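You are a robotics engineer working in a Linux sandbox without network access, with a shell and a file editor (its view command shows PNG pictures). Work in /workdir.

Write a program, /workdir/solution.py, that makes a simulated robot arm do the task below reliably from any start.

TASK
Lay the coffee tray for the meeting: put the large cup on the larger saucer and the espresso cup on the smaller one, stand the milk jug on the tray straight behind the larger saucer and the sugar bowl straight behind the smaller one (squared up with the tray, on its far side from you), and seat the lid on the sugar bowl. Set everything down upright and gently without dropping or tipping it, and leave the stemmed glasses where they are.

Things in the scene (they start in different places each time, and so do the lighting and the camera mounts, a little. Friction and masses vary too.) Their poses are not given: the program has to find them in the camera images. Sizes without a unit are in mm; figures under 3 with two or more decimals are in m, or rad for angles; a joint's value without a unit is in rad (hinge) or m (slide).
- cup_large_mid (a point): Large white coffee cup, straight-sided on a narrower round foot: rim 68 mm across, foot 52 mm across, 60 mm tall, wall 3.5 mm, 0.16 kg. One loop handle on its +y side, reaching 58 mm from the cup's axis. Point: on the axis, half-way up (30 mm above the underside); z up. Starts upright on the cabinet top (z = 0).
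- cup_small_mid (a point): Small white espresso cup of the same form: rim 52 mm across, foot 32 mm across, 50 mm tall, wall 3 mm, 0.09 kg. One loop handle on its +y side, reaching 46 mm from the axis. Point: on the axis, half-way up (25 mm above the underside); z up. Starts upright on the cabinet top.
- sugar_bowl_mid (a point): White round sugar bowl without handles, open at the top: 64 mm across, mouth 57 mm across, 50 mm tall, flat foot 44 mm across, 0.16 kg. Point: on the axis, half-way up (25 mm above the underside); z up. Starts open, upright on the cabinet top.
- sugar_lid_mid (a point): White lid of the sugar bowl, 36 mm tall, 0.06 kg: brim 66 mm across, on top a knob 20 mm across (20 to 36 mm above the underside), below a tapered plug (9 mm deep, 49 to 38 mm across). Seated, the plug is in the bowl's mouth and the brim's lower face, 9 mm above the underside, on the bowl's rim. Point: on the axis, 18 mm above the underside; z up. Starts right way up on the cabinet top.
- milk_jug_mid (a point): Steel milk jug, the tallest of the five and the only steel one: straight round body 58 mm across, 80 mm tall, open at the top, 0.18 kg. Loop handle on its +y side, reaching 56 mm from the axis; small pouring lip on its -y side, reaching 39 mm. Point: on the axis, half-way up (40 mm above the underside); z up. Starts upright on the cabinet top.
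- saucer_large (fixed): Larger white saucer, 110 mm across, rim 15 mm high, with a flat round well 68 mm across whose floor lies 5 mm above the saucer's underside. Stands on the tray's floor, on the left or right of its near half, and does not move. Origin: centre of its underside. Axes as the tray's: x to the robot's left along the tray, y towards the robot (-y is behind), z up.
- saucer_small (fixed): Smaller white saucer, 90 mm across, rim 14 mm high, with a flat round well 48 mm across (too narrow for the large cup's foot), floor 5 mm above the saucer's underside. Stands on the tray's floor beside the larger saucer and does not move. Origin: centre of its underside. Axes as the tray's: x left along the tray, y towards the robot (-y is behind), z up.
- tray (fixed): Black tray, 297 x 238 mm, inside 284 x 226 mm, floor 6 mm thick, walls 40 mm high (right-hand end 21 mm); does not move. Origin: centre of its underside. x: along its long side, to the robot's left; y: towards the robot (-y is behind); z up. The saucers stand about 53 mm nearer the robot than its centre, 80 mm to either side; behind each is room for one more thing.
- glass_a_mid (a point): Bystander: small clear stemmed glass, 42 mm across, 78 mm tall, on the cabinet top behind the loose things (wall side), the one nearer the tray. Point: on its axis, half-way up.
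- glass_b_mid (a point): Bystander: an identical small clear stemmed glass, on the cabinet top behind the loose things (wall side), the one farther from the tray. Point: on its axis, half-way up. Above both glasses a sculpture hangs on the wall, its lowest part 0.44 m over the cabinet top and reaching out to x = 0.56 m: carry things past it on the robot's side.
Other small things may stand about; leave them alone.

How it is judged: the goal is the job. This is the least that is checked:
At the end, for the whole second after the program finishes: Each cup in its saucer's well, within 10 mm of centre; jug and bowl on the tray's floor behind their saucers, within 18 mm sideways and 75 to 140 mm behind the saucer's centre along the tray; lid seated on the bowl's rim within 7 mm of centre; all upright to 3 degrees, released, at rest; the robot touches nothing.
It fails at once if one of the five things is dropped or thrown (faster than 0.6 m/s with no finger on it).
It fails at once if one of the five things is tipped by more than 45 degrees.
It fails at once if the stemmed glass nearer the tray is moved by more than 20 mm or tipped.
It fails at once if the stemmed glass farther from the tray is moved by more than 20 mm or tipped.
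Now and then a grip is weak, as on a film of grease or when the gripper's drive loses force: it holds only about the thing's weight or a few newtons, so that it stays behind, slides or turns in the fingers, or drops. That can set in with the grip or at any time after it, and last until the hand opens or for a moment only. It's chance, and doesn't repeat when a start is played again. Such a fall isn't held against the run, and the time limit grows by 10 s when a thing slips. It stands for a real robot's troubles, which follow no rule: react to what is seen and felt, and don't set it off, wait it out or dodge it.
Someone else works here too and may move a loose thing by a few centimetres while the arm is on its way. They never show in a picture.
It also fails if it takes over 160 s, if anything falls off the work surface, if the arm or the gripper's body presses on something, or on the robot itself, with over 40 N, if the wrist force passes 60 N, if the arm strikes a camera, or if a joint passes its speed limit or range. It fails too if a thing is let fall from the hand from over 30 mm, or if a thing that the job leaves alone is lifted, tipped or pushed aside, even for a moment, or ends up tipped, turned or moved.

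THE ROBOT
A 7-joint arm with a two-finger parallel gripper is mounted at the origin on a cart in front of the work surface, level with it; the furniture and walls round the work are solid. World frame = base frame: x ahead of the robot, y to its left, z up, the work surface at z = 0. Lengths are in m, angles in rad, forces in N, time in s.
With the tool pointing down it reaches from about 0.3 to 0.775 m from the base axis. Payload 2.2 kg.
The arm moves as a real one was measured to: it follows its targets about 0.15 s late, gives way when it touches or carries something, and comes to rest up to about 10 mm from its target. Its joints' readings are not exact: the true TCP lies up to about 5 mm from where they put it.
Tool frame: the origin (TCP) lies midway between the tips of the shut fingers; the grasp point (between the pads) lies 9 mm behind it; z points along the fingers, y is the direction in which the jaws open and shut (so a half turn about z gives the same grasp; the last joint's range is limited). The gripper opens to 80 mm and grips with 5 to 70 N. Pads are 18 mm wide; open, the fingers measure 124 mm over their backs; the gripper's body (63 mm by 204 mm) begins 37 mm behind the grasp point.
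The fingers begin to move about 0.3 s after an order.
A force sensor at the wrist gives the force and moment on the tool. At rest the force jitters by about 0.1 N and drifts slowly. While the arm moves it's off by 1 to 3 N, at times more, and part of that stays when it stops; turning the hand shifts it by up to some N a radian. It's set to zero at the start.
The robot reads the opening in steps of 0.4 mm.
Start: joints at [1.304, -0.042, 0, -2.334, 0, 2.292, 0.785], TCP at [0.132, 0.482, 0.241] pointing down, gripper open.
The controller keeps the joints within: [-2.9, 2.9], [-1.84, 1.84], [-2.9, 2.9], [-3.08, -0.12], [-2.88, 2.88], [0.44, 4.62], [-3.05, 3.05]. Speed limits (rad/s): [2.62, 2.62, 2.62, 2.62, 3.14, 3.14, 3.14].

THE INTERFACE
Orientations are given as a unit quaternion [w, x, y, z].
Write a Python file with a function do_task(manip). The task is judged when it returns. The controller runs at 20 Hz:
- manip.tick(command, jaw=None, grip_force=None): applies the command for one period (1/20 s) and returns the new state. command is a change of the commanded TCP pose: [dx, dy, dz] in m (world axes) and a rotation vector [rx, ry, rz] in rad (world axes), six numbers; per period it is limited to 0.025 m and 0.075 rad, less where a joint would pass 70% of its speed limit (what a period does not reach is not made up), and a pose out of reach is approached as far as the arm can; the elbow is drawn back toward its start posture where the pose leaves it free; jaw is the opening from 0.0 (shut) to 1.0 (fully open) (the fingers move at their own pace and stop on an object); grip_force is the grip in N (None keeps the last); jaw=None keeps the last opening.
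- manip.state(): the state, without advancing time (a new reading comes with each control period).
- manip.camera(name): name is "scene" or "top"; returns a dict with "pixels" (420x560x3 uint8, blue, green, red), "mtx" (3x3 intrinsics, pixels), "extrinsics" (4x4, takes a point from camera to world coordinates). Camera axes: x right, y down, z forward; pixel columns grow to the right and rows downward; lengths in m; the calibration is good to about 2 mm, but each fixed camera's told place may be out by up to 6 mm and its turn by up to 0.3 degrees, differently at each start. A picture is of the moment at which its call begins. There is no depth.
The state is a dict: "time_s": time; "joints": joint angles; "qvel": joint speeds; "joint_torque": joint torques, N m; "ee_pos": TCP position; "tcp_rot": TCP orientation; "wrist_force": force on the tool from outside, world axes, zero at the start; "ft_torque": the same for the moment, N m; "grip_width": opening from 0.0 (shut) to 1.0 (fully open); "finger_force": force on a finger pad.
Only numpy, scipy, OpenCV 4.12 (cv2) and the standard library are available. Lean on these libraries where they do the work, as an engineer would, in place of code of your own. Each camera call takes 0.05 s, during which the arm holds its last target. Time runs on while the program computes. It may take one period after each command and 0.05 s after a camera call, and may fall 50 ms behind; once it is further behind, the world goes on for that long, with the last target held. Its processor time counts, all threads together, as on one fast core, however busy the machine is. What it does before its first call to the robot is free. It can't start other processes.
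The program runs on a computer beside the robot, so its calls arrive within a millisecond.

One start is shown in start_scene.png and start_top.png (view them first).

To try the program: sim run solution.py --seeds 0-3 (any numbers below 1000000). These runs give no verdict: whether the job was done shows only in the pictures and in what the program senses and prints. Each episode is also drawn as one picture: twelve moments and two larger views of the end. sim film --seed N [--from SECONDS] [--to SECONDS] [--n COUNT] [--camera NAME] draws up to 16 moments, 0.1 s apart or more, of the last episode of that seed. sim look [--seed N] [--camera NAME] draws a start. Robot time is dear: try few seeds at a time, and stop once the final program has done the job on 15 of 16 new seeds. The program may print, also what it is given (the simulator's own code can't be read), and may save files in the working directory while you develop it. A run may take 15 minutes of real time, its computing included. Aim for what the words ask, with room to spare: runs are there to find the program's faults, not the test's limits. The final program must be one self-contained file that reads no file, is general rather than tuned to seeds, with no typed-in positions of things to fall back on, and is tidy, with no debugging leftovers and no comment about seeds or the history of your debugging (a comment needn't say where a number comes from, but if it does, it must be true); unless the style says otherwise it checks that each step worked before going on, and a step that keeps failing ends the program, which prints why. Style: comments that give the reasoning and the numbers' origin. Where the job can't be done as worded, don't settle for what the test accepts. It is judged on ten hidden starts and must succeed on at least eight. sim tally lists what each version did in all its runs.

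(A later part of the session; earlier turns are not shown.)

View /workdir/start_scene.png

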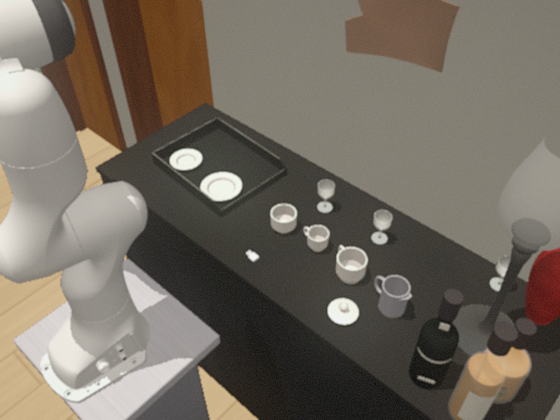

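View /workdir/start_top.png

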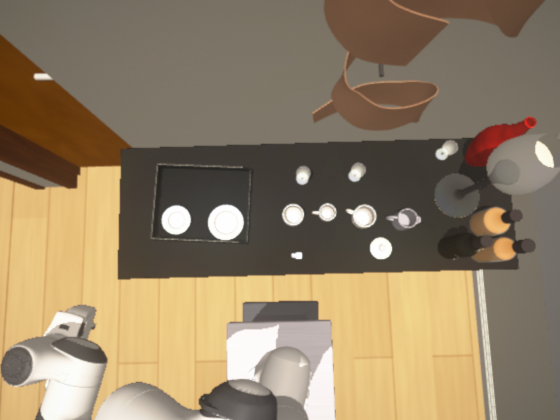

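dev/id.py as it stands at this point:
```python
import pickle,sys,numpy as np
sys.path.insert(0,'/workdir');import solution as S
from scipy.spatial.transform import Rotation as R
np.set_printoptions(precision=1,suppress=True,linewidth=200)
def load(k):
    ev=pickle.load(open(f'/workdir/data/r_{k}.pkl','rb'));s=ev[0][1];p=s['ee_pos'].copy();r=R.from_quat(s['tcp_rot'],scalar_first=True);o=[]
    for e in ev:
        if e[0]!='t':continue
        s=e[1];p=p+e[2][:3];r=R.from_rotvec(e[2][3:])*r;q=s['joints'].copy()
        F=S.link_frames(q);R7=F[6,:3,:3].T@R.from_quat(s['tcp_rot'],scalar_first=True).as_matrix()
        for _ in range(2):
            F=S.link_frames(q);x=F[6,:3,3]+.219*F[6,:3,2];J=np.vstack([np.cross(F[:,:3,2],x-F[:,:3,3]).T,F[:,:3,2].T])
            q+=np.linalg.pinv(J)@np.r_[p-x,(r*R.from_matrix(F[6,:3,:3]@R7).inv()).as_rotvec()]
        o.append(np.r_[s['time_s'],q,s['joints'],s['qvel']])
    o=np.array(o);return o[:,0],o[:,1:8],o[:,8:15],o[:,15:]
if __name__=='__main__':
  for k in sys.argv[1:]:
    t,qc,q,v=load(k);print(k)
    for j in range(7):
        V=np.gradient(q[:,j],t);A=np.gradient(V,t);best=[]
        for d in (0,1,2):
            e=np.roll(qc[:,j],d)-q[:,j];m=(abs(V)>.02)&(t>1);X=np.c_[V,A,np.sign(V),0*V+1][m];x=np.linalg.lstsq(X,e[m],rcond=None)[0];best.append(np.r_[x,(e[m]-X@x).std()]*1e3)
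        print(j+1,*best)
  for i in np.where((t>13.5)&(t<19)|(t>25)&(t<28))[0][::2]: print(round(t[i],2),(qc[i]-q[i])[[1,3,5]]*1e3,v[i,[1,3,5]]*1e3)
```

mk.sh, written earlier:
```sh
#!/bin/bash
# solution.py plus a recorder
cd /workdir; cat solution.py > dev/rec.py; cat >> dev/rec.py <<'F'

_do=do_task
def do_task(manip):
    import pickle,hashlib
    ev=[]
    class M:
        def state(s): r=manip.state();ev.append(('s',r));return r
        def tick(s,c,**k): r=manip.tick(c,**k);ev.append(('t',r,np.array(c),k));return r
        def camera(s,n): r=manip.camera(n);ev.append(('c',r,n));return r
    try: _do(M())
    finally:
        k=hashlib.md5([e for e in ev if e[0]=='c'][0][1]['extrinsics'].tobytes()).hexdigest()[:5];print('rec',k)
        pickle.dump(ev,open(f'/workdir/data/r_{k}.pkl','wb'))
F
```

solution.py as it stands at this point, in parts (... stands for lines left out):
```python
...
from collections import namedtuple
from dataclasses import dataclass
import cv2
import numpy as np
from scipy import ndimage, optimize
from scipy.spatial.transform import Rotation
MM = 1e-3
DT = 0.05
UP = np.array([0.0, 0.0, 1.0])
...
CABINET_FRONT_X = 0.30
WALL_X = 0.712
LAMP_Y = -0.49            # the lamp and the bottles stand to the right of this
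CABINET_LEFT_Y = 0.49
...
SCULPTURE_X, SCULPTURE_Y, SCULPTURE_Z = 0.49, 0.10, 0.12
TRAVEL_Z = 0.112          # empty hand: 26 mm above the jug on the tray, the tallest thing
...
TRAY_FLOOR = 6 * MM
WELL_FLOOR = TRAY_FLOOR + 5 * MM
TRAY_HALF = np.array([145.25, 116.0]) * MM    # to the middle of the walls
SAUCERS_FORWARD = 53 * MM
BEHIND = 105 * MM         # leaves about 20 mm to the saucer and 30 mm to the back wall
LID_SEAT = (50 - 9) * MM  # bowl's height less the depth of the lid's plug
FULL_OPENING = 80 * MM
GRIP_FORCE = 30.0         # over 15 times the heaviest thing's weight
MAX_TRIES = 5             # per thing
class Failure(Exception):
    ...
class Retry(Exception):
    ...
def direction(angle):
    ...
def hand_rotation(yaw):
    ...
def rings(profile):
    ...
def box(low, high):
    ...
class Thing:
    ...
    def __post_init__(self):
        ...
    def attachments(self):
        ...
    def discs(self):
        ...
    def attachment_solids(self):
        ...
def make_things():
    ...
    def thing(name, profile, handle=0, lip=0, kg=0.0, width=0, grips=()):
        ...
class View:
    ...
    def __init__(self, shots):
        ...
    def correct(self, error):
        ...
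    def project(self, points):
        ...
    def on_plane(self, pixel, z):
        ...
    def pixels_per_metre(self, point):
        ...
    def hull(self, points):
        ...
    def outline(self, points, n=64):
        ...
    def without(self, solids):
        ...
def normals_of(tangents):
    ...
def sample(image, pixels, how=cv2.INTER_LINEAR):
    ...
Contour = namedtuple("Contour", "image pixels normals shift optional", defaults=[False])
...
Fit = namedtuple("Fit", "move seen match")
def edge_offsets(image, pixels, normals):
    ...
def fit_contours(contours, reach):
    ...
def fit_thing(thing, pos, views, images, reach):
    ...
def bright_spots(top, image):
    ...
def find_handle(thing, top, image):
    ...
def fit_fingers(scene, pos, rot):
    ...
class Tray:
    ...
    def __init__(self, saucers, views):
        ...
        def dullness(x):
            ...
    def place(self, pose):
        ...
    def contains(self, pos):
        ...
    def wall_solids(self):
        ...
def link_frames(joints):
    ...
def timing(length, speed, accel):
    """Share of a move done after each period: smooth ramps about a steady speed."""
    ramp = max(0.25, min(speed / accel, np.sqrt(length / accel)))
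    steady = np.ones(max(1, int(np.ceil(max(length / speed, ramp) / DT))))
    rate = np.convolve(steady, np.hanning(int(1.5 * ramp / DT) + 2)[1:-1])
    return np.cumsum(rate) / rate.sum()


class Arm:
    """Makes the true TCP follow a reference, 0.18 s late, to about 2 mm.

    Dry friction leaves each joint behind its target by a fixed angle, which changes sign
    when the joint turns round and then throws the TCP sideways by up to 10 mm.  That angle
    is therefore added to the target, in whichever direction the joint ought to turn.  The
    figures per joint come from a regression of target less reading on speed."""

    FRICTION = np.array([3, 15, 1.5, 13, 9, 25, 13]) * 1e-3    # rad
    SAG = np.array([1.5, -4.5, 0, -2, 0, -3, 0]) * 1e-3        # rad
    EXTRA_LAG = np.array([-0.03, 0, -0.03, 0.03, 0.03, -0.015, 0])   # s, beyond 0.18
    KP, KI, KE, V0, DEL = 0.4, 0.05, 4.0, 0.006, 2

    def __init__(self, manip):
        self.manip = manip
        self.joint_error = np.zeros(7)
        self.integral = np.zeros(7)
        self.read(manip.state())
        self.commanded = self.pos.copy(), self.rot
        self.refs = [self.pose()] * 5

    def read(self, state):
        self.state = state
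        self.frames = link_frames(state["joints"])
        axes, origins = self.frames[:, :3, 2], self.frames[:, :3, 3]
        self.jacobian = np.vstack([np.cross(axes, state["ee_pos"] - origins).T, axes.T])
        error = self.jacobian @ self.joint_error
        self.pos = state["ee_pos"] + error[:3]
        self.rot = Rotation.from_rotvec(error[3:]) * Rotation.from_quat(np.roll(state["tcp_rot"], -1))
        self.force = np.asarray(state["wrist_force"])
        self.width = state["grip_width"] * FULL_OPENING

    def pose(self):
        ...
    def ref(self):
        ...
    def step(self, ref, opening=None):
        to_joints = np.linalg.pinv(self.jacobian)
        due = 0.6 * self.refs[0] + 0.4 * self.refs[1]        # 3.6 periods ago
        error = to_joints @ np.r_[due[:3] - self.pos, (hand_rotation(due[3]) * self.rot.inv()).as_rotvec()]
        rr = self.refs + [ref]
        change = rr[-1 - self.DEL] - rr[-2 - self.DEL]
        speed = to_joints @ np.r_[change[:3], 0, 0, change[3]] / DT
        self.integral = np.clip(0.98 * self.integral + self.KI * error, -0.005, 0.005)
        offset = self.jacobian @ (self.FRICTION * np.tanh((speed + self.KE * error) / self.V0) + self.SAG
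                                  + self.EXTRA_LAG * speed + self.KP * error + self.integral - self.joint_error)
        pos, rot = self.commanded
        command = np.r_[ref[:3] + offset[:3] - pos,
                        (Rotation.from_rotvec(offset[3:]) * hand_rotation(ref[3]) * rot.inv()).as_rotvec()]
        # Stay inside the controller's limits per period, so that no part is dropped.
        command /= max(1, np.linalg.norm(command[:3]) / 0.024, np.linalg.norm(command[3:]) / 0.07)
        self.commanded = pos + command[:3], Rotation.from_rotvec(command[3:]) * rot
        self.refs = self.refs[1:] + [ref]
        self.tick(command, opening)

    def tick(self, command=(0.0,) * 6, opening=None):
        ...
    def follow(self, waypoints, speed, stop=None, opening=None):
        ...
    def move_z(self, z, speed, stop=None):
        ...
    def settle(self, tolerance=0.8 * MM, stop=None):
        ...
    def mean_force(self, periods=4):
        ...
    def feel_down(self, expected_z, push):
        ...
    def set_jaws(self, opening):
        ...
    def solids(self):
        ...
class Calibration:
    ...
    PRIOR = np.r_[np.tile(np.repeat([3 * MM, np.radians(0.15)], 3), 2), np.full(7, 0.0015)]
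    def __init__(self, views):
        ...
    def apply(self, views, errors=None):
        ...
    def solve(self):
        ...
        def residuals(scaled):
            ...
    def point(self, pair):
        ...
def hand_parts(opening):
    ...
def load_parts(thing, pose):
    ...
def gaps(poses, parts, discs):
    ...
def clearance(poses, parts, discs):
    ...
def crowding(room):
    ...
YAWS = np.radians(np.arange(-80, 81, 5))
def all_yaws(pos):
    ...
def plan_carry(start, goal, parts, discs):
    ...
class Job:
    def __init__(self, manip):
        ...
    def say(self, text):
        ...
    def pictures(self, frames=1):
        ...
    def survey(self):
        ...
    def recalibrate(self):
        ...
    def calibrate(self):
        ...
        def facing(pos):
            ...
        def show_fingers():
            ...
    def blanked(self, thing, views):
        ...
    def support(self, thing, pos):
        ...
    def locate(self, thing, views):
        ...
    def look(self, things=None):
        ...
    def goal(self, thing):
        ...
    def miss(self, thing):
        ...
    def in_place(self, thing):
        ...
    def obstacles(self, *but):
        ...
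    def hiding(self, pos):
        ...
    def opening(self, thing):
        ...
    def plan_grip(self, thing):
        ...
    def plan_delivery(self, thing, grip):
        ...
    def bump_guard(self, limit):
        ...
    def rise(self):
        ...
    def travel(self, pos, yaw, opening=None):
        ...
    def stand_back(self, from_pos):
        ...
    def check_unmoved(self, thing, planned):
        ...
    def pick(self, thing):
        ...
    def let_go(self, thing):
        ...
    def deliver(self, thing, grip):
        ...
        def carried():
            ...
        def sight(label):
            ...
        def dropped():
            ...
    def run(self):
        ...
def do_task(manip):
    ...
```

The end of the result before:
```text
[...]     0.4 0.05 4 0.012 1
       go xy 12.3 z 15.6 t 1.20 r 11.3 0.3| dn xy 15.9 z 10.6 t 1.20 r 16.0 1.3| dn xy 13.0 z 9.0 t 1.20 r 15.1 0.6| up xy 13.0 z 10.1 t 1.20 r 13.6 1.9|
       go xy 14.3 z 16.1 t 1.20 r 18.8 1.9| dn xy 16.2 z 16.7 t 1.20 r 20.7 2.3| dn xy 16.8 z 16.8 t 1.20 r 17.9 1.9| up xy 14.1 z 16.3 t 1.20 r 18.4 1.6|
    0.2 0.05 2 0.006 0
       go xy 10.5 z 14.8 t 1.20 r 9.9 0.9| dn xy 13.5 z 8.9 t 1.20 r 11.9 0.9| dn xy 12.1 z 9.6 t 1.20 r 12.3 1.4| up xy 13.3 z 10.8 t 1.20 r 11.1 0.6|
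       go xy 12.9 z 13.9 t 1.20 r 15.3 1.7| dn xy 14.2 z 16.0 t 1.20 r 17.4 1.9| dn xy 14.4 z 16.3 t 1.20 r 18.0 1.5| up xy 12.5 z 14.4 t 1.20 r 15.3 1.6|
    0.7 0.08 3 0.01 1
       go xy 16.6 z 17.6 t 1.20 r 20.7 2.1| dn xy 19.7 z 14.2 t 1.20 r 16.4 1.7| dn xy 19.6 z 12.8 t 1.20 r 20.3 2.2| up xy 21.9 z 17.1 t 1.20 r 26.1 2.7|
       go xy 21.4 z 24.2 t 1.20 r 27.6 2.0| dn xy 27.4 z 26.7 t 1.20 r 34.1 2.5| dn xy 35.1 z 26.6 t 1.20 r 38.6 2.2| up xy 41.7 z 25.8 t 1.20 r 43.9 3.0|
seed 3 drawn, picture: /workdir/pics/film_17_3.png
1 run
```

```bash
cd /workdir/dev; cat > plant.py <<'E'
from id import *
from scipy.optimize import least_squares
np.set_printoptions(precision=2)
H=.005
def adv(q,v,u,P):
    a,b,d0,d1,vs,bias=P
    f=u-q-bias-d1*np.tanh(v/vs)
    vn=(v*b+H*f)/(b+H*a);dv=H*d0/(b+H*a)
    v=np.sign(vn)*np.maximum(abs(vn)-dv,0);return q+H*v,v
if __name__=='__main__':
  for k in ('b30f5','ee39c'):
    t,qc,q,v=load(k);L=800
    T=np.arange(t[0],t[-1],H);st=np.arange(2,t[-1]-5,2.);i0=np.searchsorted(t,st)
    for j in (1,3,5):
        def res(x):
            P=(x[0],x[1]/10,x[2]/10,x[3]/10,x[4],x[5]/10);tt=t[i0][:,None]+np.arange(L)*H
            U=np.interp(tt-x[6],t,qc[:,j]);Q=np.interp(tt,t,q[:,j]);a,b=q[i0,j],v[i0,j];o=[]
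            for n in range(L-1):
                a,b=adv(a,b,U[:,n],P)
                if n%10==9:o.append(a-Q[:,n+1])
            return np.ravel(o)*1e3
        r=least_squares(res,[.14,.1,.08,.06,.05,0,.04],loss='soft_l1',diff_step=1e-2,max_nfev=25,x_scale=.05)
        print(k,j+1,r.x*[1e3,100,100,100,1e3,100,1e3],np.median(abs(r.fun)).round(2),r.fun.std().round(2))
E
OMP_NUM_THREADS=1 python3 plant.py
```

```text
b30f5 2 [126.5    6.8   16.98   0.57   3.98  -4.87  64.92] 2.0 3.51
b30f5 4 [148.61   7.82   8.78  13.53  32.71  -0.17  41.7 ] 2.4 4.4
b30f5 6 [152.23  11.94  28.13   3.31 -57.56  -4.84  40.41] 2.36 4.9
ee39c 2 [122.43   4.27  17.96  -2.91 115.66  -4.67  80.79] 1.94 3.89
ee39c 4 [170.33  11.     8.92  13.05  26.87  -0.02  22.33] 2.66 5.23
ee39c 6 [ 264.97   13.     27.76   15.74 -101.73   -4.69   24.85] 2.47 5.55
```

```bash
cd /workdir; python3 - <<'E'
s=open('solution.py').read()
s=s.replace("KP, KI, KE, V0, DEL = 0.4, 0.05, 4.0, 0.006, 2","KP, KI, KB, L, DEL = 0.3, 0.15, 0.05, 0.0015, 1")
s=s.replace("        self.integral = np.zeros(7)\n","        self.lead = np.zeros(7)\n        self.sag = self.SAG.copy()\n")
a=s.index('        self.integral = np.clip(0.98');b=s.index('        pos, rot = self.commanded')
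s=s[:a]+'''        turning = 1 - np.exp(-np.abs(speed) * DT / self.L)
        self.lead += turning * (self.FRICTION * np.sign(speed) - self.lead) + self.KI * error
        self.lead = np.clip(self.lead, -self.FRICTION - 0.01, self.FRICTION + 0.01)
        self.sag += self.KB * turning * np.clip(error, -0.003, 0.003)
        offset = self.jacobian @ (self.lead + self.sag + self.EXTRA_LAG * speed + self.KP * error - self.joint_error)
'''+s[b:]
open('solution.py','w').write(s)
E
cat > dev/fake.py <<'E'
import sys;sys.path.insert(0,'/workdir')
import numpy as np,solution as S,itertools
from scipy.spatial.transform import Rotation as R
from plant import adv,H
from multiprocessing import Pool
R7=R.from_euler('z',-np.pi/4).as_matrix()
def kin(q):
    F=S.link_frames(q);x=F[6,:3,3]+.219*F[6,:3,2];return x,R.from_matrix(F[6,:3,:3]@R7),np.vstack([np.cross(F[:,:3,2],x-F[:,:3,3]).T,F[:,:3,2].T])
class M:
    def __init__(s,f,load):
        s.q=np.array([.4,.1,0,-2.4,0,2.5,.2]);s.v=np.zeros(7);s.u=s.q.copy();s.p,s.r,_=kin(s.q);s.t=0;s.buf=[s.u.copy()]*8
        s.P=(np.array([.108,.145,.108,.15,.18,.135,.14]),np.array([9,10,9,8,5,10,3])*1e-3,f*np.array([3,13,1,8.8,9,26,13])*1e-3,f*np.array([0,4,0,10,0,0,0])*1e-3,.035,np.array([1,-4.8-load,0,load*.5,0,-4.5,0])*1e-3)
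    def state(s):
        p,r,_=kin(s.q);return dict(joints=s.q,ee_pos=p,tcp_rot=r.as_quat(scalar_first=True),wrist_force=np.zeros(3),grip_width=1,time_s=s.t)
    def tick(s,c,**k):
        s.p=s.p+c[:3];s.r=R.from_rotvec(c[3:])*s.r;u0=s.u;x,r,J=kin(s.u);s.u=s.u+np.linalg.pinv(J)@np.r_[s.p-x,(s.r*r.inv()).as_rotvec()]
        for i in range(10):
            s.buf.append(u0+(s.u-u0)*(i+1)/10);s.q,s.v=adv(s.q,s.v,s.buf.pop(0),s.P)
        s.t+=.05;return s.state()
def ev(par):
    out=[]
    for f,load in ((1,0),(.8,2),(1.2,0)):
        a=S.Arm(M(f,load));a.KP,a.KI,a.KB,a.L,a.DEL=par[:5];a.FRICTION=a.FRICTION*par[5]
        def mv(p,sp):
            E=[]
            def w(): E.append(a.pos-(.6*a.refs[0]+.4*a.refs[1])[:3])
            a.follow(np.array(p),sp,w)
            for _ in range(10): a.step(a.ref);w()
            e=np.array(E)*1e3;return np.linalg.norm(e[:,:2],axis=1).max(),np.linalg.norm(e[-1])
        for x,y,z in ((.46,-.04,.03),(.58,.3,.04),(.46,-.38,.04)):
            out.append([*mv([x,y,.112,-.6],.3),*mv([x,y,z+.035,-.6],.1),*mv([x,y,z,-.6],.045),*mv([x,y,.112,-.6],.09)])
    out=np.array(out);return out.mean(0),out.max(0)
if __name__=='__main__':
    G=list(itertools.product((0,.4),(.1,.25),(0,.08),(.0005,.0015),(0,1,2),(1,1.15)))
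    res=Pool(4).map(ev,G)
    for c,g,r in sorted(((r[0]@[.2,.3,.3,1,1,1,1,0],g,r) for g,r in zip(G,res)),key=lambda x:x[0])[:12]: print(round(c,1),g,r[0].round(1),r[1].round(1))
E
cd dev; time OMP_NUM_THREADS=1 python3 fake.py
```

```text
6.8 (0.4, 0.25, 0, 0.0005, 2, 1) [3.4 1.5 1.5 1.1 1.4 0.9 1.9 1.2] [4.8 2.9 1.8 2.  2.  1.6 2.6 2.5]
6.8 (0.4, 0.25, 0, 0.0005, 1, 1) [3.7 1.5 1.7 1.1 1.4 0.9 1.8 1.2] [5.3 2.4 2.  1.9 2.  1.5 2.5 2.3]
6.8 (0.4, 0.25, 0.08, 0.0005, 2, 1) [2.9 1.4 2.1 1.1 1.4 0.8 1.9 1. ] [4.2 2.2 2.8 1.5 1.8 0.9 2.3 1.5]
6.9 (0.4, 0.25, 0, 0.0015, 1, 1) [4.  1.4 1.7 1.1 1.3 0.8 1.9 1.1] [5.1 2.1 2.1 1.6 1.9 1.3 2.3 2. ]
6.9 (0.4, 0.25, 0, 0.0015, 2, 1) [3.7 1.4 1.6 1.  1.3 0.8 2.1 1.1] [4.7 2.7 2.1 1.6 1.9 1.4 2.5 2.2]
6.9 (0.4, 0.25, 0, 0.0005, 0, 1) [4.1 1.5 1.8 1.2 1.3 0.9 1.8 1.1] [5.8 2.1 2.1 1.8 2.  1.3 2.5 2.2]
7.0 (0.4, 0.1, 0, 0.0005, 1, 1) [4.  1.6 1.7 1.1 1.2 0.9 2.  1.4] [5.6 3.2 2.1 2.  2.2 1.8 2.9 2.9]
7.0 (0.4, 0.1, 0, 0.0005, 2, 1) [3.7 1.6 1.7 1.1 1.2 1.  2.  1.5] [5.2 3.4 2.2 2.  2.2 1.9 2.9 2.9]
7.0 (0.4, 0.25, 0.08, 0.0005, 1, 1) [3.3 1.3 2.2 1.2 1.4 0.8 1.9 1. ] [4.8 2.3 3.  1.5 1.8 0.9 2.3 1.5]
7.0 (0.4, 0.1, 0, 0.0005, 0, 1) [4.4 1.6 1.6 1.1 1.2 0.9 1.9 1.4] [6.2 2.8 2.1 1.9 2.2 1.7 2.9 2.8]
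7.1 (0.4, 0.25, 0.08, 0.0015, 1, 1) [3.6 1.2 2.  1.2 1.4 0.8 1.9 1. ] [4.9 1.9 2.7 1.8 1.8 0.9 2.4 1.4]
7.1 (0.4, 0.25, 0, 0.0015, 0, 1) [4.3 1.6 1.9 1.3 1.2 0.8 1.8 1. ] [5.7 3.  2.4 2.1 1.9 1.1 2.3 1.9]

real	0m34.035s
user	2m10.052s
sys	0m0.120s
```

```bash
cd /workdir; sed -i 's/for a.KP,a.KI,a.KE,a.V0,a.DEL in .*/for a.KP,a.KI,a.KB,a.L,a.DEL in ((.3,.2,0,.001,1),(.15,.12,0,.001,2)):/; s/print(a.KP,a.KI,a.KE,a.V0,a.DEL)/print(a.KP)/' dev/exp3.txt; cat solution.py dev/exp3.txt > dev/exp3.py; sim run dev/exp3.py --seeds 3
```

```text
seed 3: ran (46.05 s)
  peaks (forces smoothed over 0.04 s; joint_speed as a share of its limit): {'wrist_N': 1.72, 'joint_speed': 0.26}
  printed:
    0.3
       go xy 4.6 z 5.0 t 1.10 r 1.0 0.4| dn xy 7.6 z 5.8 t 0.40 r 0.5 0.4| dn xy 5.8 z 4.9 t 1.20 r 1.0 0.3| up xy 7.4 z 7.1 t 0.50 r 0.7 0.5|
       go xy 9.3 z 6.4 t 1.20 r 1.4 0.6| dn xy 6.5 z 9.3 t 0.50 r 1.3 0.2| dn xy 2.2 z 1.9 t 1.20 r 0.9 0.2| up xy 6.8 z 11.8 t 1.20 r 1.6 0.2|
    0.15
       go xy 6.7 z 8.4 t 0.85 r 0.5 0.1| dn xy 8.3 z 6.0 t 0.75 r 0.9 0.4| dn xy 5.8 z 4.9 t 0.40 r 0.4 0.3| up xy 7.9 z 7.4 t 0.90 r 0.9 0.5|
       go xy 10.4 z 7.6 t 1.20 r 2.2 0.6| dn xy 8.1 z 11.2 t 1.20 r 0.9 0.3| dn xy 2.6 z 2.9 t 1.20 r 0.9 0.2| up xy 7.3 z 12.5 t 1.20 r 1.9 0.2|
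seed 3 drawn, picture: /workdir/pics/film_18_3.png
1 run
```

```bash
cd /workdir/dev; cat > pl.py <<'E'
from id import *
import cv2
t,qc,q,v=load('b30f5');im=np.full((1500,1600,3),255,'u1')
for r,j in enumerate((1,3,5)):
    V=np.gradient(q[:,j],t);A=np.gradient(V,t);e=np.roll(qc[:,j],1)-q[:,j];y0=250+500*r
    f=e-.011*A
    cv2.line(im,(0,y0),(1600,y0),(200,200,200));cv2.line(im,(300,0),(300,1500),(200,200,200))
    for k in range(-5,6): cv2.line(im,(0,y0+k*40),(1600,y0+k*40),(235,235,235))
    for a,b,c in zip(V,f,t): cv2.circle(im,(int(300+np.clip(a*1000,-299,299)),int(y0-b*4000)),1,(255-c*2,0,c*2),-1)
    m=(t>47)&(t<55.5)
    for y,c in ((e*4000,(0,0,255)),(V*600,(0,150,0))): cv2.polylines(im,[np.c_[620+(t[m]-47)*115,y0-y[m]].astype('i4')],0,c)
cv2.imwrite('../pics/A.png',im)
E
python3 pl.py
```

View /workdir/pics/A.png

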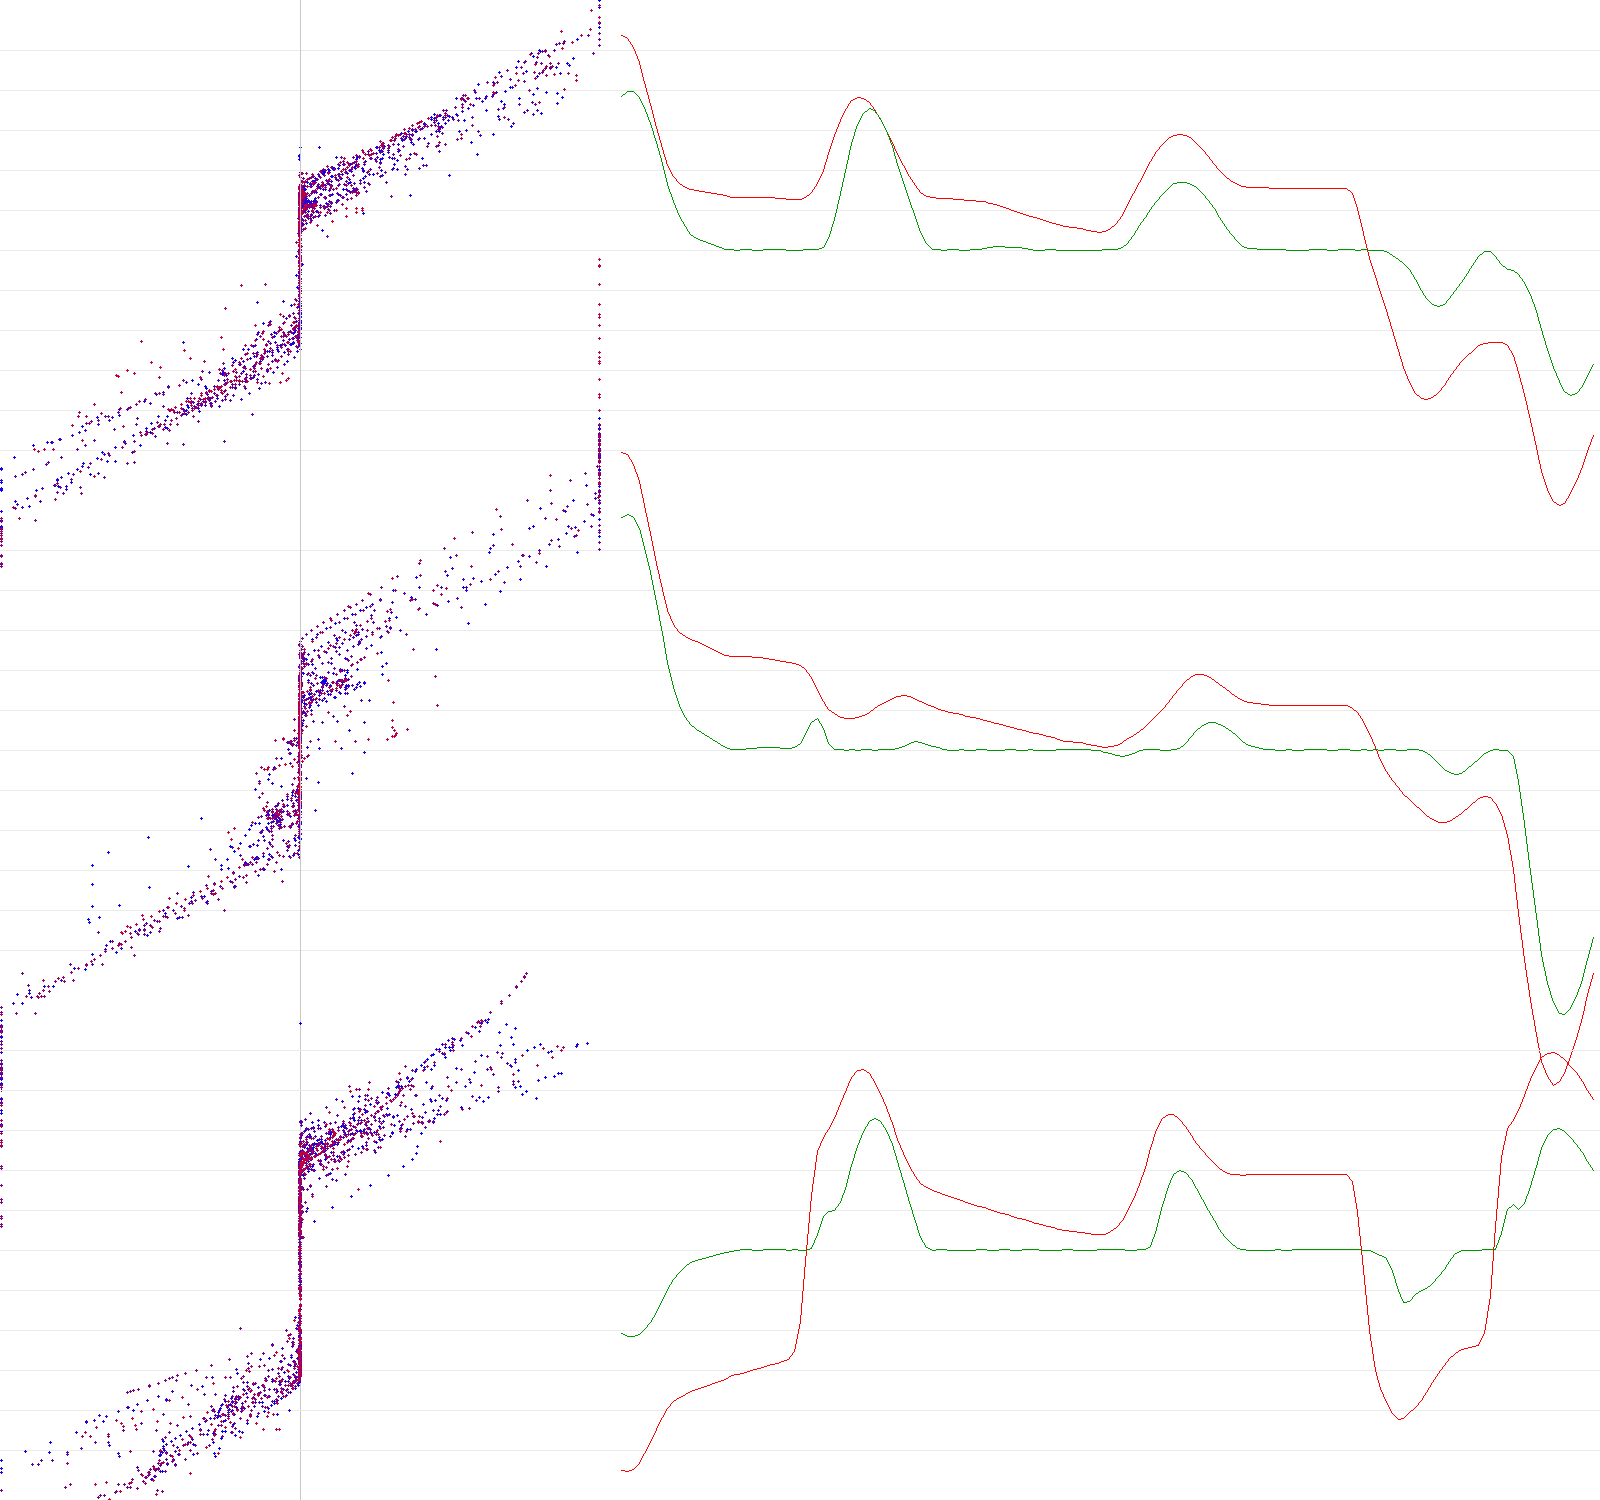

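```bash
cd /workdir/dev; cat > id2.py <<'E'
from id import *
np.set_printoptions(precision=2)
KQ=np.array([40,30,50,25,35,25,10.])
for k in ('b30f5','ee39c'):
    t,qc,q,v=load(k);V=np.gradient(q,t,axis=0);A=np.gradient(V,t,axis=0)
    Js=[]
    for x in q:
        F=S.link_frames(x);Js.append((np.cross(F[:,:3,2],F[6,:3,3]-F[:,:3,3]).T,np.cross(F[:,:3,2],F[6,:3,3]+.219*F[6,:3,2]-F[:,:3,3]).T,F[:,:3,2].T))
    Js=np.array(Js);G=np.einsum('nkij,nkil->nkjl',Js,Js)
    for w in (0,1):
     for d in (0,1):
      e=np.roll(qc,d,0)-q;ge=np.einsum('nkjl,nl->nkj',G,e);gv=np.einsum('nkjl,nl->nkj',G,V)
      # cartesian gains shared
      for kx,kr in ((0,0),(200,15),(400,15),(750,15),(400,5),(400,30)):
        tau=KQ*e+kx*ge[:,w]+kr*ge[:,2];o=[]
        for j in range(7):
            m=(abs(V[:,j])>.015)&(t>1);X=np.c_[np.sign(V[:,j]),0*t+1,V[:,j],gv[:,w,j],gv[:,2,j],A][m]
            x=np.linalg.lstsq(X,tau[m,j],rcond=None)[0];K=KQ[j]+kx*G[:,w,j,j].mean()+kr
            o.append([x[0],x[1],np.median(abs(tau[m,j]-X@x))/K*1e3])
        o=np.array(o);print(k,w,d,kx,kr,'f',o[:,0],'b',o[:,1],'res',o[:,2])
E
python3 id2.py
```

```text
b30f5 0 0 0 0 f [ 0.17  0.54 -0.03  0.4   0.2   0.66  0.17] b [ 0.2  -0.15 -0.27 -0.03  0.04 -0.08 -0.04] res [4.83 1.99 4.06 3.74 3.08 2.08 3.24]
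b30f5 0 0 200 15 f [ 0.34  1.   -0.11  0.39  0.21  0.93  0.28] b [ 0.18 -0.4  -0.29  0.11  0.04 -0.05 -0.08] res [2.06 1.16 1.93 0.83 2.51 1.88 1.37]
b30f5 0 0 400 15 f [ 0.49  1.41 -0.18  0.46  0.22  0.92  0.28] b [ 0.14 -0.6  -0.3   0.23  0.05 -0.02 -0.08] res [1.87 1.16 1.25 1.02 2.57 2.41 1.37]
b30f5 0 0 750 15 f [ 0.75  2.14 -0.29  0.58  0.24  0.9   0.28] b [ 0.09 -0.95 -0.32  0.43  0.06  0.03 -0.08] res [1.67 1.1  1.03 1.3  2.75 3.58 1.37]
b30f5 0 0 400 5 f [ 0.47  1.39 -0.16  0.51  0.22  0.73  0.21] b [ 0.14 -0.56 -0.29  0.22  0.05 -0.02 -0.06] res [1.99 1.19 1.22 1.59 3.09 2.61 1.97]
b30f5 0 0 400 30 f [ 0.52  1.45 -0.19  0.39  0.21  1.2   0.38] b [ 0.15 -0.65 -0.31  0.24  0.05 -0.02 -0.13] res [1.63 1.13 1.32 0.88 2.28 2.18 1.03]
b30f5 0 1 0 0 f [ 0.17  0.52 -0.02  0.39  0.19  0.64  0.16] b [ 0.2  -0.15 -0.27 -0.03  0.04 -0.09 -0.04] res [4.72 1.65 4.22 3.44 3.03 1.94 2.97]
b30f5 0 1 200 15 f [ 0.33  0.94 -0.1   0.37  0.19  0.92  0.27] b [ 0.18 -0.4  -0.29  0.1   0.04 -0.05 -0.08] res [2.   1.08 2.   0.76 2.45 1.84 1.17]
b30f5 0 1 400 15 f [ 0.47  1.32 -0.17  0.43  0.2   0.91  0.27] b [ 0.15 -0.6  -0.3   0.21  0.05 -0.02 -0.08] res [1.7  1.07 1.26 0.93 2.43 2.32 1.17]
b30f5 0 1 750 15 f [ 0.71  2.   -0.3   0.54  0.22  0.9   0.27] b [ 0.1  -0.94 -0.31  0.42  0.06  0.03 -0.08] res [1.39 1.05 0.98 1.21 2.61 3.38 1.17]
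b30f5 0 1 400 5 f [ 0.45  1.3  -0.16  0.49  0.21  0.72  0.2 ] b [ 0.14 -0.56 -0.29  0.2   0.05 -0.02 -0.05] res [1.78 1.11 1.15 1.46 2.97 2.49 1.81]
b30f5 0 1 400 30 f [ 0.49  1.36 -0.19  0.35  0.19  1.2   0.37] b [ 0.16 -0.65 -0.31  0.23  0.04 -0.02 -0.13] res [1.48 1.08 1.36 0.7  2.16 2.2  0.97]
b30f5 1 0 0 0 f [ 0.17  0.54 -0.02  0.4   0.29  0.65  0.17] b [ 0.2  -0.14 -0.27 -0.03  0.03 -0.08 -0.04] res [4.82 2.16 4.19 3.77 6.69 2.48 3.24]
b30f5 1 0 200 15 f [ 0.21  0.83 -0.05  0.46  0.27  1.    0.28] b [ 0.11 -0.39 -0.37  0.13  0.01 -0.04 -0.08] res [1.12 1.17 2.38 1.34 4.13 0.89 1.37]
b30f5 1 0 400 15 f [ 0.22  1.1  -0.08  0.59  0.28  1.08  0.28] b [ 0.01 -0.6  -0.47  0.26  0.   -0.01 -0.08] res [0.82 1.12 1.89 1.28 4.06 1.42 1.37]
b30f5 1 0 750 15 f [ 0.25  1.57 -0.11  0.83  0.29  1.22  0.28] b [-0.17 -0.96 -0.64  0.51 -0.    0.03 -0.08] res [0.86 1.08 1.64 1.26 3.96 2.43 1.37]
b30f5 1 0 400 5 f [ 0.2   1.08 -0.07  0.64  0.29  0.9   0.21] b [-0.   -0.57 -0.46  0.25  0.02 -0.02 -0.06] res [0.83 1.12 1.83 1.08 5.36 1.8  1.97]
b30f5 1 0 400 30 f [ 0.25  1.13 -0.09  0.52  0.26  1.36  0.38] b [ 0.02 -0.63 -0.48  0.28 -0.01 -0.01 -0.13] res [0.86 1.29 2.02 1.71 2.85 1.13 1.03]
b30f5 1 1 0 0 f [ 0.16  0.51 -0.01  0.39  0.27  0.63  0.16] b [ 0.2  -0.15 -0.27 -0.03  0.03 -0.08 -0.04] res [4.79 1.89 4.36 3.46 6.63 2.4  2.97]
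b30f5 1 1 200 15 f [ 0.19  0.78 -0.04  0.42  0.26  1.    0.27] b [ 0.11 -0.38 -0.37  0.11  0.01 -0.05 -0.08] res [0.98 1.13 2.48 1.2  4.2  0.82 1.17]
b30f5 1 1 400 15 f [ 0.2   1.02 -0.06  0.53  0.27  1.09  0.27] b [ 0.02 -0.59 -0.47  0.24  0.   -0.03 -0.08] res [0.71 0.97 2.07 1.15 4.09 1.27 1.17]
b30f5 1 1 750 15 f [ 0.21  1.45 -0.1   0.72  0.28  1.24  0.27] b [-0.15 -0.95 -0.63  0.47  0.    0.02 -0.08] res [0.79 0.98 1.74 1.12 3.93 2.19 1.17]
b30f5 1 1 400 5 f [ 0.18  1.01 -0.06  0.58  0.28  0.9   0.2 ] b [ 0.01 -0.57 -0.46  0.23  0.02 -0.03 -0.05] res [0.74 0.95 1.94 0.92 5.44 1.63 1.81]
b30f5 1 1 400 30 f [ 0.22  1.05 -0.07  0.45  0.25  1.36  0.37] b [ 0.03 -0.62 -0.47  0.26 -0.01 -0.02 -0.13] res [0.72 1.32 2.19 1.52 2.85 0.98 0.97]
ee39c 0 0 0 0 f [ 0.2   0.54 -0.04  0.38  0.2   0.64  0.16] b [ 0.19 -0.15 -0.24 -0.04  0.03 -0.09 -0.03] res [4.53 2.29 4.48 3.62 2.95 2.   3.27]
ee39c 0 0 200 15 f [ 0.37  0.98 -0.12  0.37  0.21  0.92  0.26] b [ 0.17 -0.41 -0.27  0.1   0.02 -0.06 -0.07] res [1.98 1.32 2.06 0.85 2.31 1.9  1.32]
ee39c 0 0 400 15 f [ 0.54  1.4  -0.2   0.43  0.22  0.91  0.26] b [ 0.14 -0.62 -0.29  0.23  0.03 -0.02 -0.07] res [1.61 1.22 1.27 1.08 2.32 2.45 1.32]
ee39c 0 0 750 15 f [ 0.82  2.13 -0.34  0.53  0.24  0.9   0.26] b [ 0.08 -0.98 -0.31  0.46  0.04  0.03 -0.07] res [1.41 1.19 1.06 1.39 2.51 3.7  1.32]
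ee39c 0 0 400 5 f [ 0.53  1.38 -0.2   0.47  0.22  0.72  0.19] b [ 0.13 -0.58 -0.28  0.22  0.04 -0.02 -0.05] res [1.72 1.29 1.39 1.66 2.76 2.68 2.06]
ee39c 0 0 400 30 f [ 0.54  1.42 -0.2   0.36  0.21  1.2   0.36] b [ 0.14 -0.67 -0.3   0.24  0.02 -0.02 -0.12] res [1.42 1.29 1.32 0.88 2.03 2.28 1.07]
ee39c 0 1 0 0 f [ 0.2   0.51 -0.03  0.37  0.19  0.64  0.15] b [ 0.19 -0.15 -0.24 -0.04  0.02 -0.09 -0.03] res [4.56 1.86 4.67 3.47 2.8  1.81 2.97]
ee39c 0 1 200 15 f [ 0.36  0.93 -0.11  0.35  0.19  0.92  0.25] b [ 0.17 -0.4  -0.27  0.09  0.02 -0.06 -0.07] res [1.91 1.14 2.1  0.82 2.14 1.76 1.17]
ee39c 0 1 400 15 f [ 0.52  1.32 -0.2   0.41  0.2   0.92  0.25] b [ 0.14 -0.61 -0.28  0.22  0.02 -0.03 -0.07] res [1.54 1.08 1.32 1.02 2.22 2.22 1.17]
ee39c 0 1 750 15 f [ 0.79  2.   -0.35  0.51  0.21  0.91  0.25] b [ 0.1  -0.97 -0.3   0.44  0.03  0.03 -0.07] res [1.28 1.03 1.   1.36 2.31 3.32 1.17]
ee39c 0 1 400 5 f [ 0.51  1.3  -0.2   0.46  0.2   0.73  0.18] b [ 0.14 -0.58 -0.27  0.21  0.03 -0.03 -0.05] res [1.62 1.08 1.39 1.6  2.62 2.47 1.73]
ee39c 0 1 400 30 f [ 0.52  1.35 -0.19  0.34  0.19  1.2   0.36] b [ 0.15 -0.66 -0.29  0.23  0.01 -0.03 -0.11] res [1.28 1.11 1.4  0.71 1.93 2.09 1.02]
ee39c 1 0 0 0 f [ 0.2   0.53 -0.03  0.38  0.34  0.63  0.16] b [ 0.19 -0.14 -0.24 -0.04  0.02 -0.08 -0.03] res [4.61 2.42 4.34 3.58 6.86 2.57 3.27]
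ee39c 1 0 200 15 f [ 0.22  0.81 -0.06  0.44  0.32  0.98  0.26] b [ 0.1  -0.39 -0.34  0.11 -0.01 -0.04 -0.07] res [1.26 1.36 2.35 1.42 4.02 0.81 1.32]
ee39c 1 0 400 15 f [ 0.24  1.08 -0.1   0.57  0.32  1.06  0.26] b [ 0.01 -0.61 -0.43  0.25 -0.02 -0.02 -0.07] res [0.89 1.21 1.92 1.36 3.94 1.33 1.32]
ee39c 1 0 750 15 f [ 0.27  1.54 -0.16  0.79  0.33  1.2   0.26] b [-0.16 -1.   -0.59  0.49 -0.02  0.03 -0.07] res [0.88 1.2  1.64 1.37 3.88 2.38 1.32]
ee39c 1 0 400 5 f [ 0.24  1.07 -0.1   0.61  0.34  0.88  0.19] b [ 0.   -0.59 -0.43  0.24  0.   -0.02 -0.05] res [0.92 1.16 1.88 1.14 5.49 1.7  2.06]
ee39c 1 0 400 30 f [ 0.25  1.1  -0.09  0.5   0.29  1.34  0.36] b [ 0.01 -0.64 -0.44  0.26 -0.04 -0.01 -0.12] res [0.94 1.39 2.03 1.78 2.78 1.04 1.07]
ee39c 1 1 0 0 f [ 0.2   0.51 -0.02  0.37  0.33  0.62  0.15] b [ 0.19 -0.14 -0.24 -0.04  0.02 -0.08 -0.03] res [4.6  2.   4.55 3.48 6.86 2.31 2.97]
ee39c 1 1 200 15 f [ 0.21  0.77 -0.04  0.41  0.31  0.99  0.25] b [ 0.11 -0.38 -0.34  0.1  -0.01 -0.05 -0.07] res [1.09 1.25 2.47 1.25 4.03 0.72 1.17]
ee39c 1 1 400 15 f [ 0.22  1.01 -0.08  0.53  0.31  1.07  0.25] b [ 0.01 -0.6  -0.43  0.23 -0.01 -0.03 -0.07] res [0.8  1.1  2.11 1.19 3.96 1.19 1.17]
ee39c 1 1 750 15 f [ 0.23  1.44 -0.14  0.73  0.32  1.22  0.25] b [-0.14 -0.98 -0.58  0.46 -0.02  0.01 -0.07] res [0.76 1.03 1.75 1.19 3.77 2.24 1.17]
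ee39c 1 1 400 5 f [ 0.21  1.   -0.09  0.58  0.33  0.89  0.18] b [ 0.01 -0.58 -0.42  0.22  0.   -0.03 -0.05] res [0.84 1.04 2.01 0.97 5.46 1.53 1.73]
ee39c 1 1 400 30 f [ 0.22  1.03 -0.07  0.46  0.28  1.35  0.36] b [ 0.02 -0.63 -0.43  0.24 -0.04 -0.03 -0.11] res [0.83 1.34 2.16 1.61 2.68 0.87 1.02]
```

```bash
cd /workdir/dev; cat > id3.py <<'E'
from id import *
np.set_printoptions(precision=2)
KQ=np.array([40,30,50,25,35,25,10.])
D=[load(k) for k in ('b30f5','ee39c')];t,qc,q,v=[np.concatenate(x) for x in zip(*D)]
V=np.vstack([np.gradient(d[2],d[0],axis=0) for d in D]);A=np.vstack([np.gradient(np.gradient(d[2],d[0],axis=0),d[0],axis=0) for d in D])
F=np.array([S.link_frames(x) for x in q]);Z=F[:,:,:3,2];O=F[:,:,:3,3]
for off in (.107,.16,.219):
  JL=np.cross(Z,(O[:,6]+off*Z[:,6])[:,None]-O)
  for kx,kr in ((300,15),(400,15),(400,22),(550,20)):
    K=np.diag(KQ)+kx*JL@JL.transpose(0,2,1)+kr*Z@Z.transpose(0,2,1)
    tau=np.einsum('nij,nj->ni',K,np.roll(qc,1,0)-q);KV=np.einsum('nij,nj->ni',K,V);KA=np.einsum('nij,nj->ni',K,A);o=[]
    for j in range(7):
        m=(abs(V[:,j])>.015)&(t>1);X=np.c_[np.sign(V[:,j]),0*t+1,V[:,j],KV[:,j],KA[:,j]][m]
        x=np.linalg.lstsq(X,tau[m,j],rcond=None)[0]
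        o.append([*x,np.median(abs(tau[m,j]-X@x))/K[:,j,j].mean()*1e3,K[:,j,j].mean()])
    o=np.array(o);print(off,kx,kr,'res',o[:,5],o[[0,1,3,5],5].sum().round(2))
    if kx==400 and kr==15: print((o*[1,1,1,1e3,1e3,1,1]).T)
E
python3 id3.py
```

```text
0.107 300 15 res [1.19 1.25 2.04 0.84 3.37 2.2  1.21] 5.48
0.107 400 15 res [0.99 1.2  1.7  0.82 3.25 1.8  1.21] 4.81
[[  0.35   1.18  -0.21   0.51   0.29   0.93   0.26]
 [  0.09  -0.58  -0.33   0.21   0.11  -0.03  -0.08]
 [  1.5    4.42   4.81   4.22   1.69   1.32   0.25]
 [ 73.22  48.47  63.86  51.55 172.39  46.29 131.88]
 [  7.6   10.12   3.42   6.38  -4.65   4.4    2.58]
 [  0.99   1.2    1.7    0.82   3.25   1.8    1.21]
 [175.17 172.94 186.56 152.53  50.37  47.68  25.  ]]
0.107 400 22 res [0.97 1.29 1.84 1.   2.91 2.07 1.09] 5.33
0.107 550 20 res [0.8  1.18 1.51 0.85 3.02 1.59 1.11] 4.43
0.16 300 15 res [0.96 1.34 2.23 1.17 4.21 1.23 1.21] 4.7
0.16 400 15 res [0.78 1.3  1.96 1.11 4.15 0.85 1.21] 4.04
[[  0.28   1.12  -0.19   0.55   0.29   0.96   0.26]
 [  0.06  -0.57  -0.36   0.21   0.11  -0.03  -0.08]
 [  1.53   3.99   6.02   5.12   5.94   1.18   0.25]
 [ 71.14  47.91  58.25  37.16 124.1   78.77 131.88]
 [  7.8    9.72   3.23   6.25  -1.75   4.66   2.58]
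 [  0.78   1.3    1.96   1.11   4.15   0.85   1.21]
 [175.29 180.3  196.21 170.63  50.22  53.34  25.  ]]
0.16 400 22 res [0.77 1.38 2.11 1.45 3.46 0.94 1.09] 4.53
0.16 550 20 res [0.67 1.31 1.79 1.2  3.65 0.98 1.11] 4.16
0.219 300 15 res [0.85 1.48 2.56 1.78 4.64 0.96 1.21] 5.07
0.219 400 15 res [0.78 1.42 2.29 1.71 4.69 1.33 1.21] 5.25
[[  0.21   1.05  -0.16   0.6    0.26   1.06   0.26]
 [  0.03  -0.58  -0.41   0.22   0.06  -0.03  -0.08]
 [  1.51   3.72   7.41   6.07   8.57   1.43   0.25]
 [ 69.12  43.79  51.94  21.89  69.43 102.68 131.88]
 [  7.99   9.17   3.04   6.08   5.85   4.87   2.58]
 [  0.78   1.42   2.29   1.71   4.69   1.33   1.21]
 [175.42 191.14 207.42 193.41  50.7   62.28  25.  ]]
0.219 400 22 res [0.78 1.59 2.42 2.02 4.01 1.09 1.09] 5.48
0.219 550 20 res [0.74 1.47 2.13 1.84 4.19 1.87 1.11] 5.92
```

```bash
cd /workdir; python3 - <<'E'
s=open('solution.py').read()
a=s.index('class Arm:');b=s.index('    def read(self, state):')
s=s[:a]+'''class Arm:
    """Makes the true TCP follow a reference, two periods late, to about 2 mm.

    Left to itself the arm is thrown sideways by up to 10 mm whenever a joint turns round:
    it is pulled towards its target by soft springs, against friction in the joints.  So
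    the target is led by as much as the springs need to overcome that friction.  The
    figures come from a regression on recorded moves; a regression cannot tell joints 1
    and 3 apart well, as their axes almost coincide."""

    JOINT_SPRINGS = np.diag([40, 30, 50, 25, 35, 25, 10.0])    # N m/rad
    HAND_SPRINGS = np.diag([400] * 3 + [15.0] * 3)             # N/m and N m/rad
    DRY = np.array([0.2, 1.1, 0, 0.5, 0.27, 0.93, 0.26])       # N m
    VISCOUS = np.array([2, 4, 5, 4.3, 4, 1.8, 2.2])            # N m s/rad
    SAG = np.array([0.07, -0.57, -0.35, 0.21, 0.1, -0.03, -0.08])   # N m
    KP, KI, L, DEL = 0.2, 0.15, 0.001, 0

    def __init__(self, manip):
        self.manip = manip
        self.joint_error = np.zeros(7)
        self.friction = np.zeros(7)
        self.read(manip.state())
        self.commanded = self.pos.copy(), self.rot
        self.refs = [self.pose()] * 3

'''+s[b:]
a=s.index('        to_joints = np');b=s.index('        pos, rot = self.commanded')
s=s[:a]+'''        to_joints = np.linalg.pinv(self.jacobian)
        due, change = self.refs[0], ref - self.ref
        error = to_joints @ np.r_[due[:3] - self.pos, (hand_rotation(due[3]) * self.rot.inv()).as_rotvec()]
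        speed = to_joints @ np.r_[change[:3], 0, 0, change[3]] / DT
        # The hand's springs act about 0.07 above the TCP.
        at_hand = self.jacobian + np.vstack([np.cross(self.jacobian[3:].T, 0.07 * UP).T, np.zeros((3, 7))])
        springs = self.JOINT_SPRINGS + at_hand.T @ self.HAND_SPRINGS @ at_hand
        # A turning joint meets its full dry friction.  A resting one sticks, and the
        # torque on it is built up until it gives.  Keeping both in one term means that
        # nothing wound up at rest is left to spoil the next move.
        turning = 1 - np.exp(-np.abs(speed) * DT / self.L)
        self.friction += turning * (self.DRY * np.sign(speed) - self.friction) + self.KI * springs @ error
        self.friction = np.clip(self.friction, -self.DRY - 1.5, self.DRY + 1.5)
        lead = np.linalg.solve(springs, self.friction + self.VISCOUS * speed + self.SAG)
        offset = self.jacobian @ (lead + self.KP * error - self.joint_error)
'''+s[b:]
open('solution.py','w').write(s)
E
sed -i 's/for a.KP,a.KI,a.KB,a.L,a.DEL in .*/for a.KP,a.KI,a.L in ((.2,.12,.001),(0,.08,.002)):/; s/(.6\*a.refs\[0\]+.4\*a.refs\[1\])/a.refs[0]/' dev/exp3.txt
cp solution.py /tmp/s.py; cat dev/exp3.txt >> solution.py; sed -i 's/^    a=Arm(manip)/    manip.camera("top");a=Arm(manip)/' solution.py; dev/mk.sh; cp /tmp/s.py solution.py; sim run dev/rec.py --seeds 3
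```

```text
seed 3: ran (44.05 s)
  peaks (forces smoothed over 0.04 s; joint_speed as a share of its limit): {'wrist_N': 1.38, 'joint_speed': 0.27}; upsets: ['cup_large was moved 25 mm at 3.9 s']
  printed:
    0.2
       go xy 4.5 z 4.2 t 1.20 r 1.2 0.1| dn xy 1.6 z 3.2 t 1.20 r 1.9 0.3| dn xy 1.9 z 1.2 t 0.45 r 0.6 0.1| up xy 1.9 z 2.6 t 1.20 r 1.6 0.1|
       go xy 5.8 z 2.3 t 1.20 r 2.3 0.4| dn xy 2.1 z 2.3 t 0.25 r 0.5 0.5| dn xy 0.7 z 0.8 t 0.15 r 0.3 0.3| up xy 1.7 z 2.5 t 0.45 r 1.4 0.0|
    0
       go xy 5.4 z 2.2 t 1.20 r 1.6 0.4| dn xy 1.1 z 3.1 t 1.20 r 2.1 0.2| dn xy 1.2 z 1.7 t 0.20 r 1.2 0.1| up xy 1.6 z 3.0 t 1.20 r 2.2 0.1|
       go xy 6.1 z 2.7 t 1.20 r 3.1 0.7| dn xy 2.8 z 2.5 t 0.50 r 0.8 0.5| dn xy 0.8 z 1.1 t 0.15 r 0.4 0.4| up xy 1.8 z 2.7 t 1.20 r 2.0 0.0|
    rec 34a11
seed 3 drawn, picture: /workdir/pics/film_19_3.png
1 run
```

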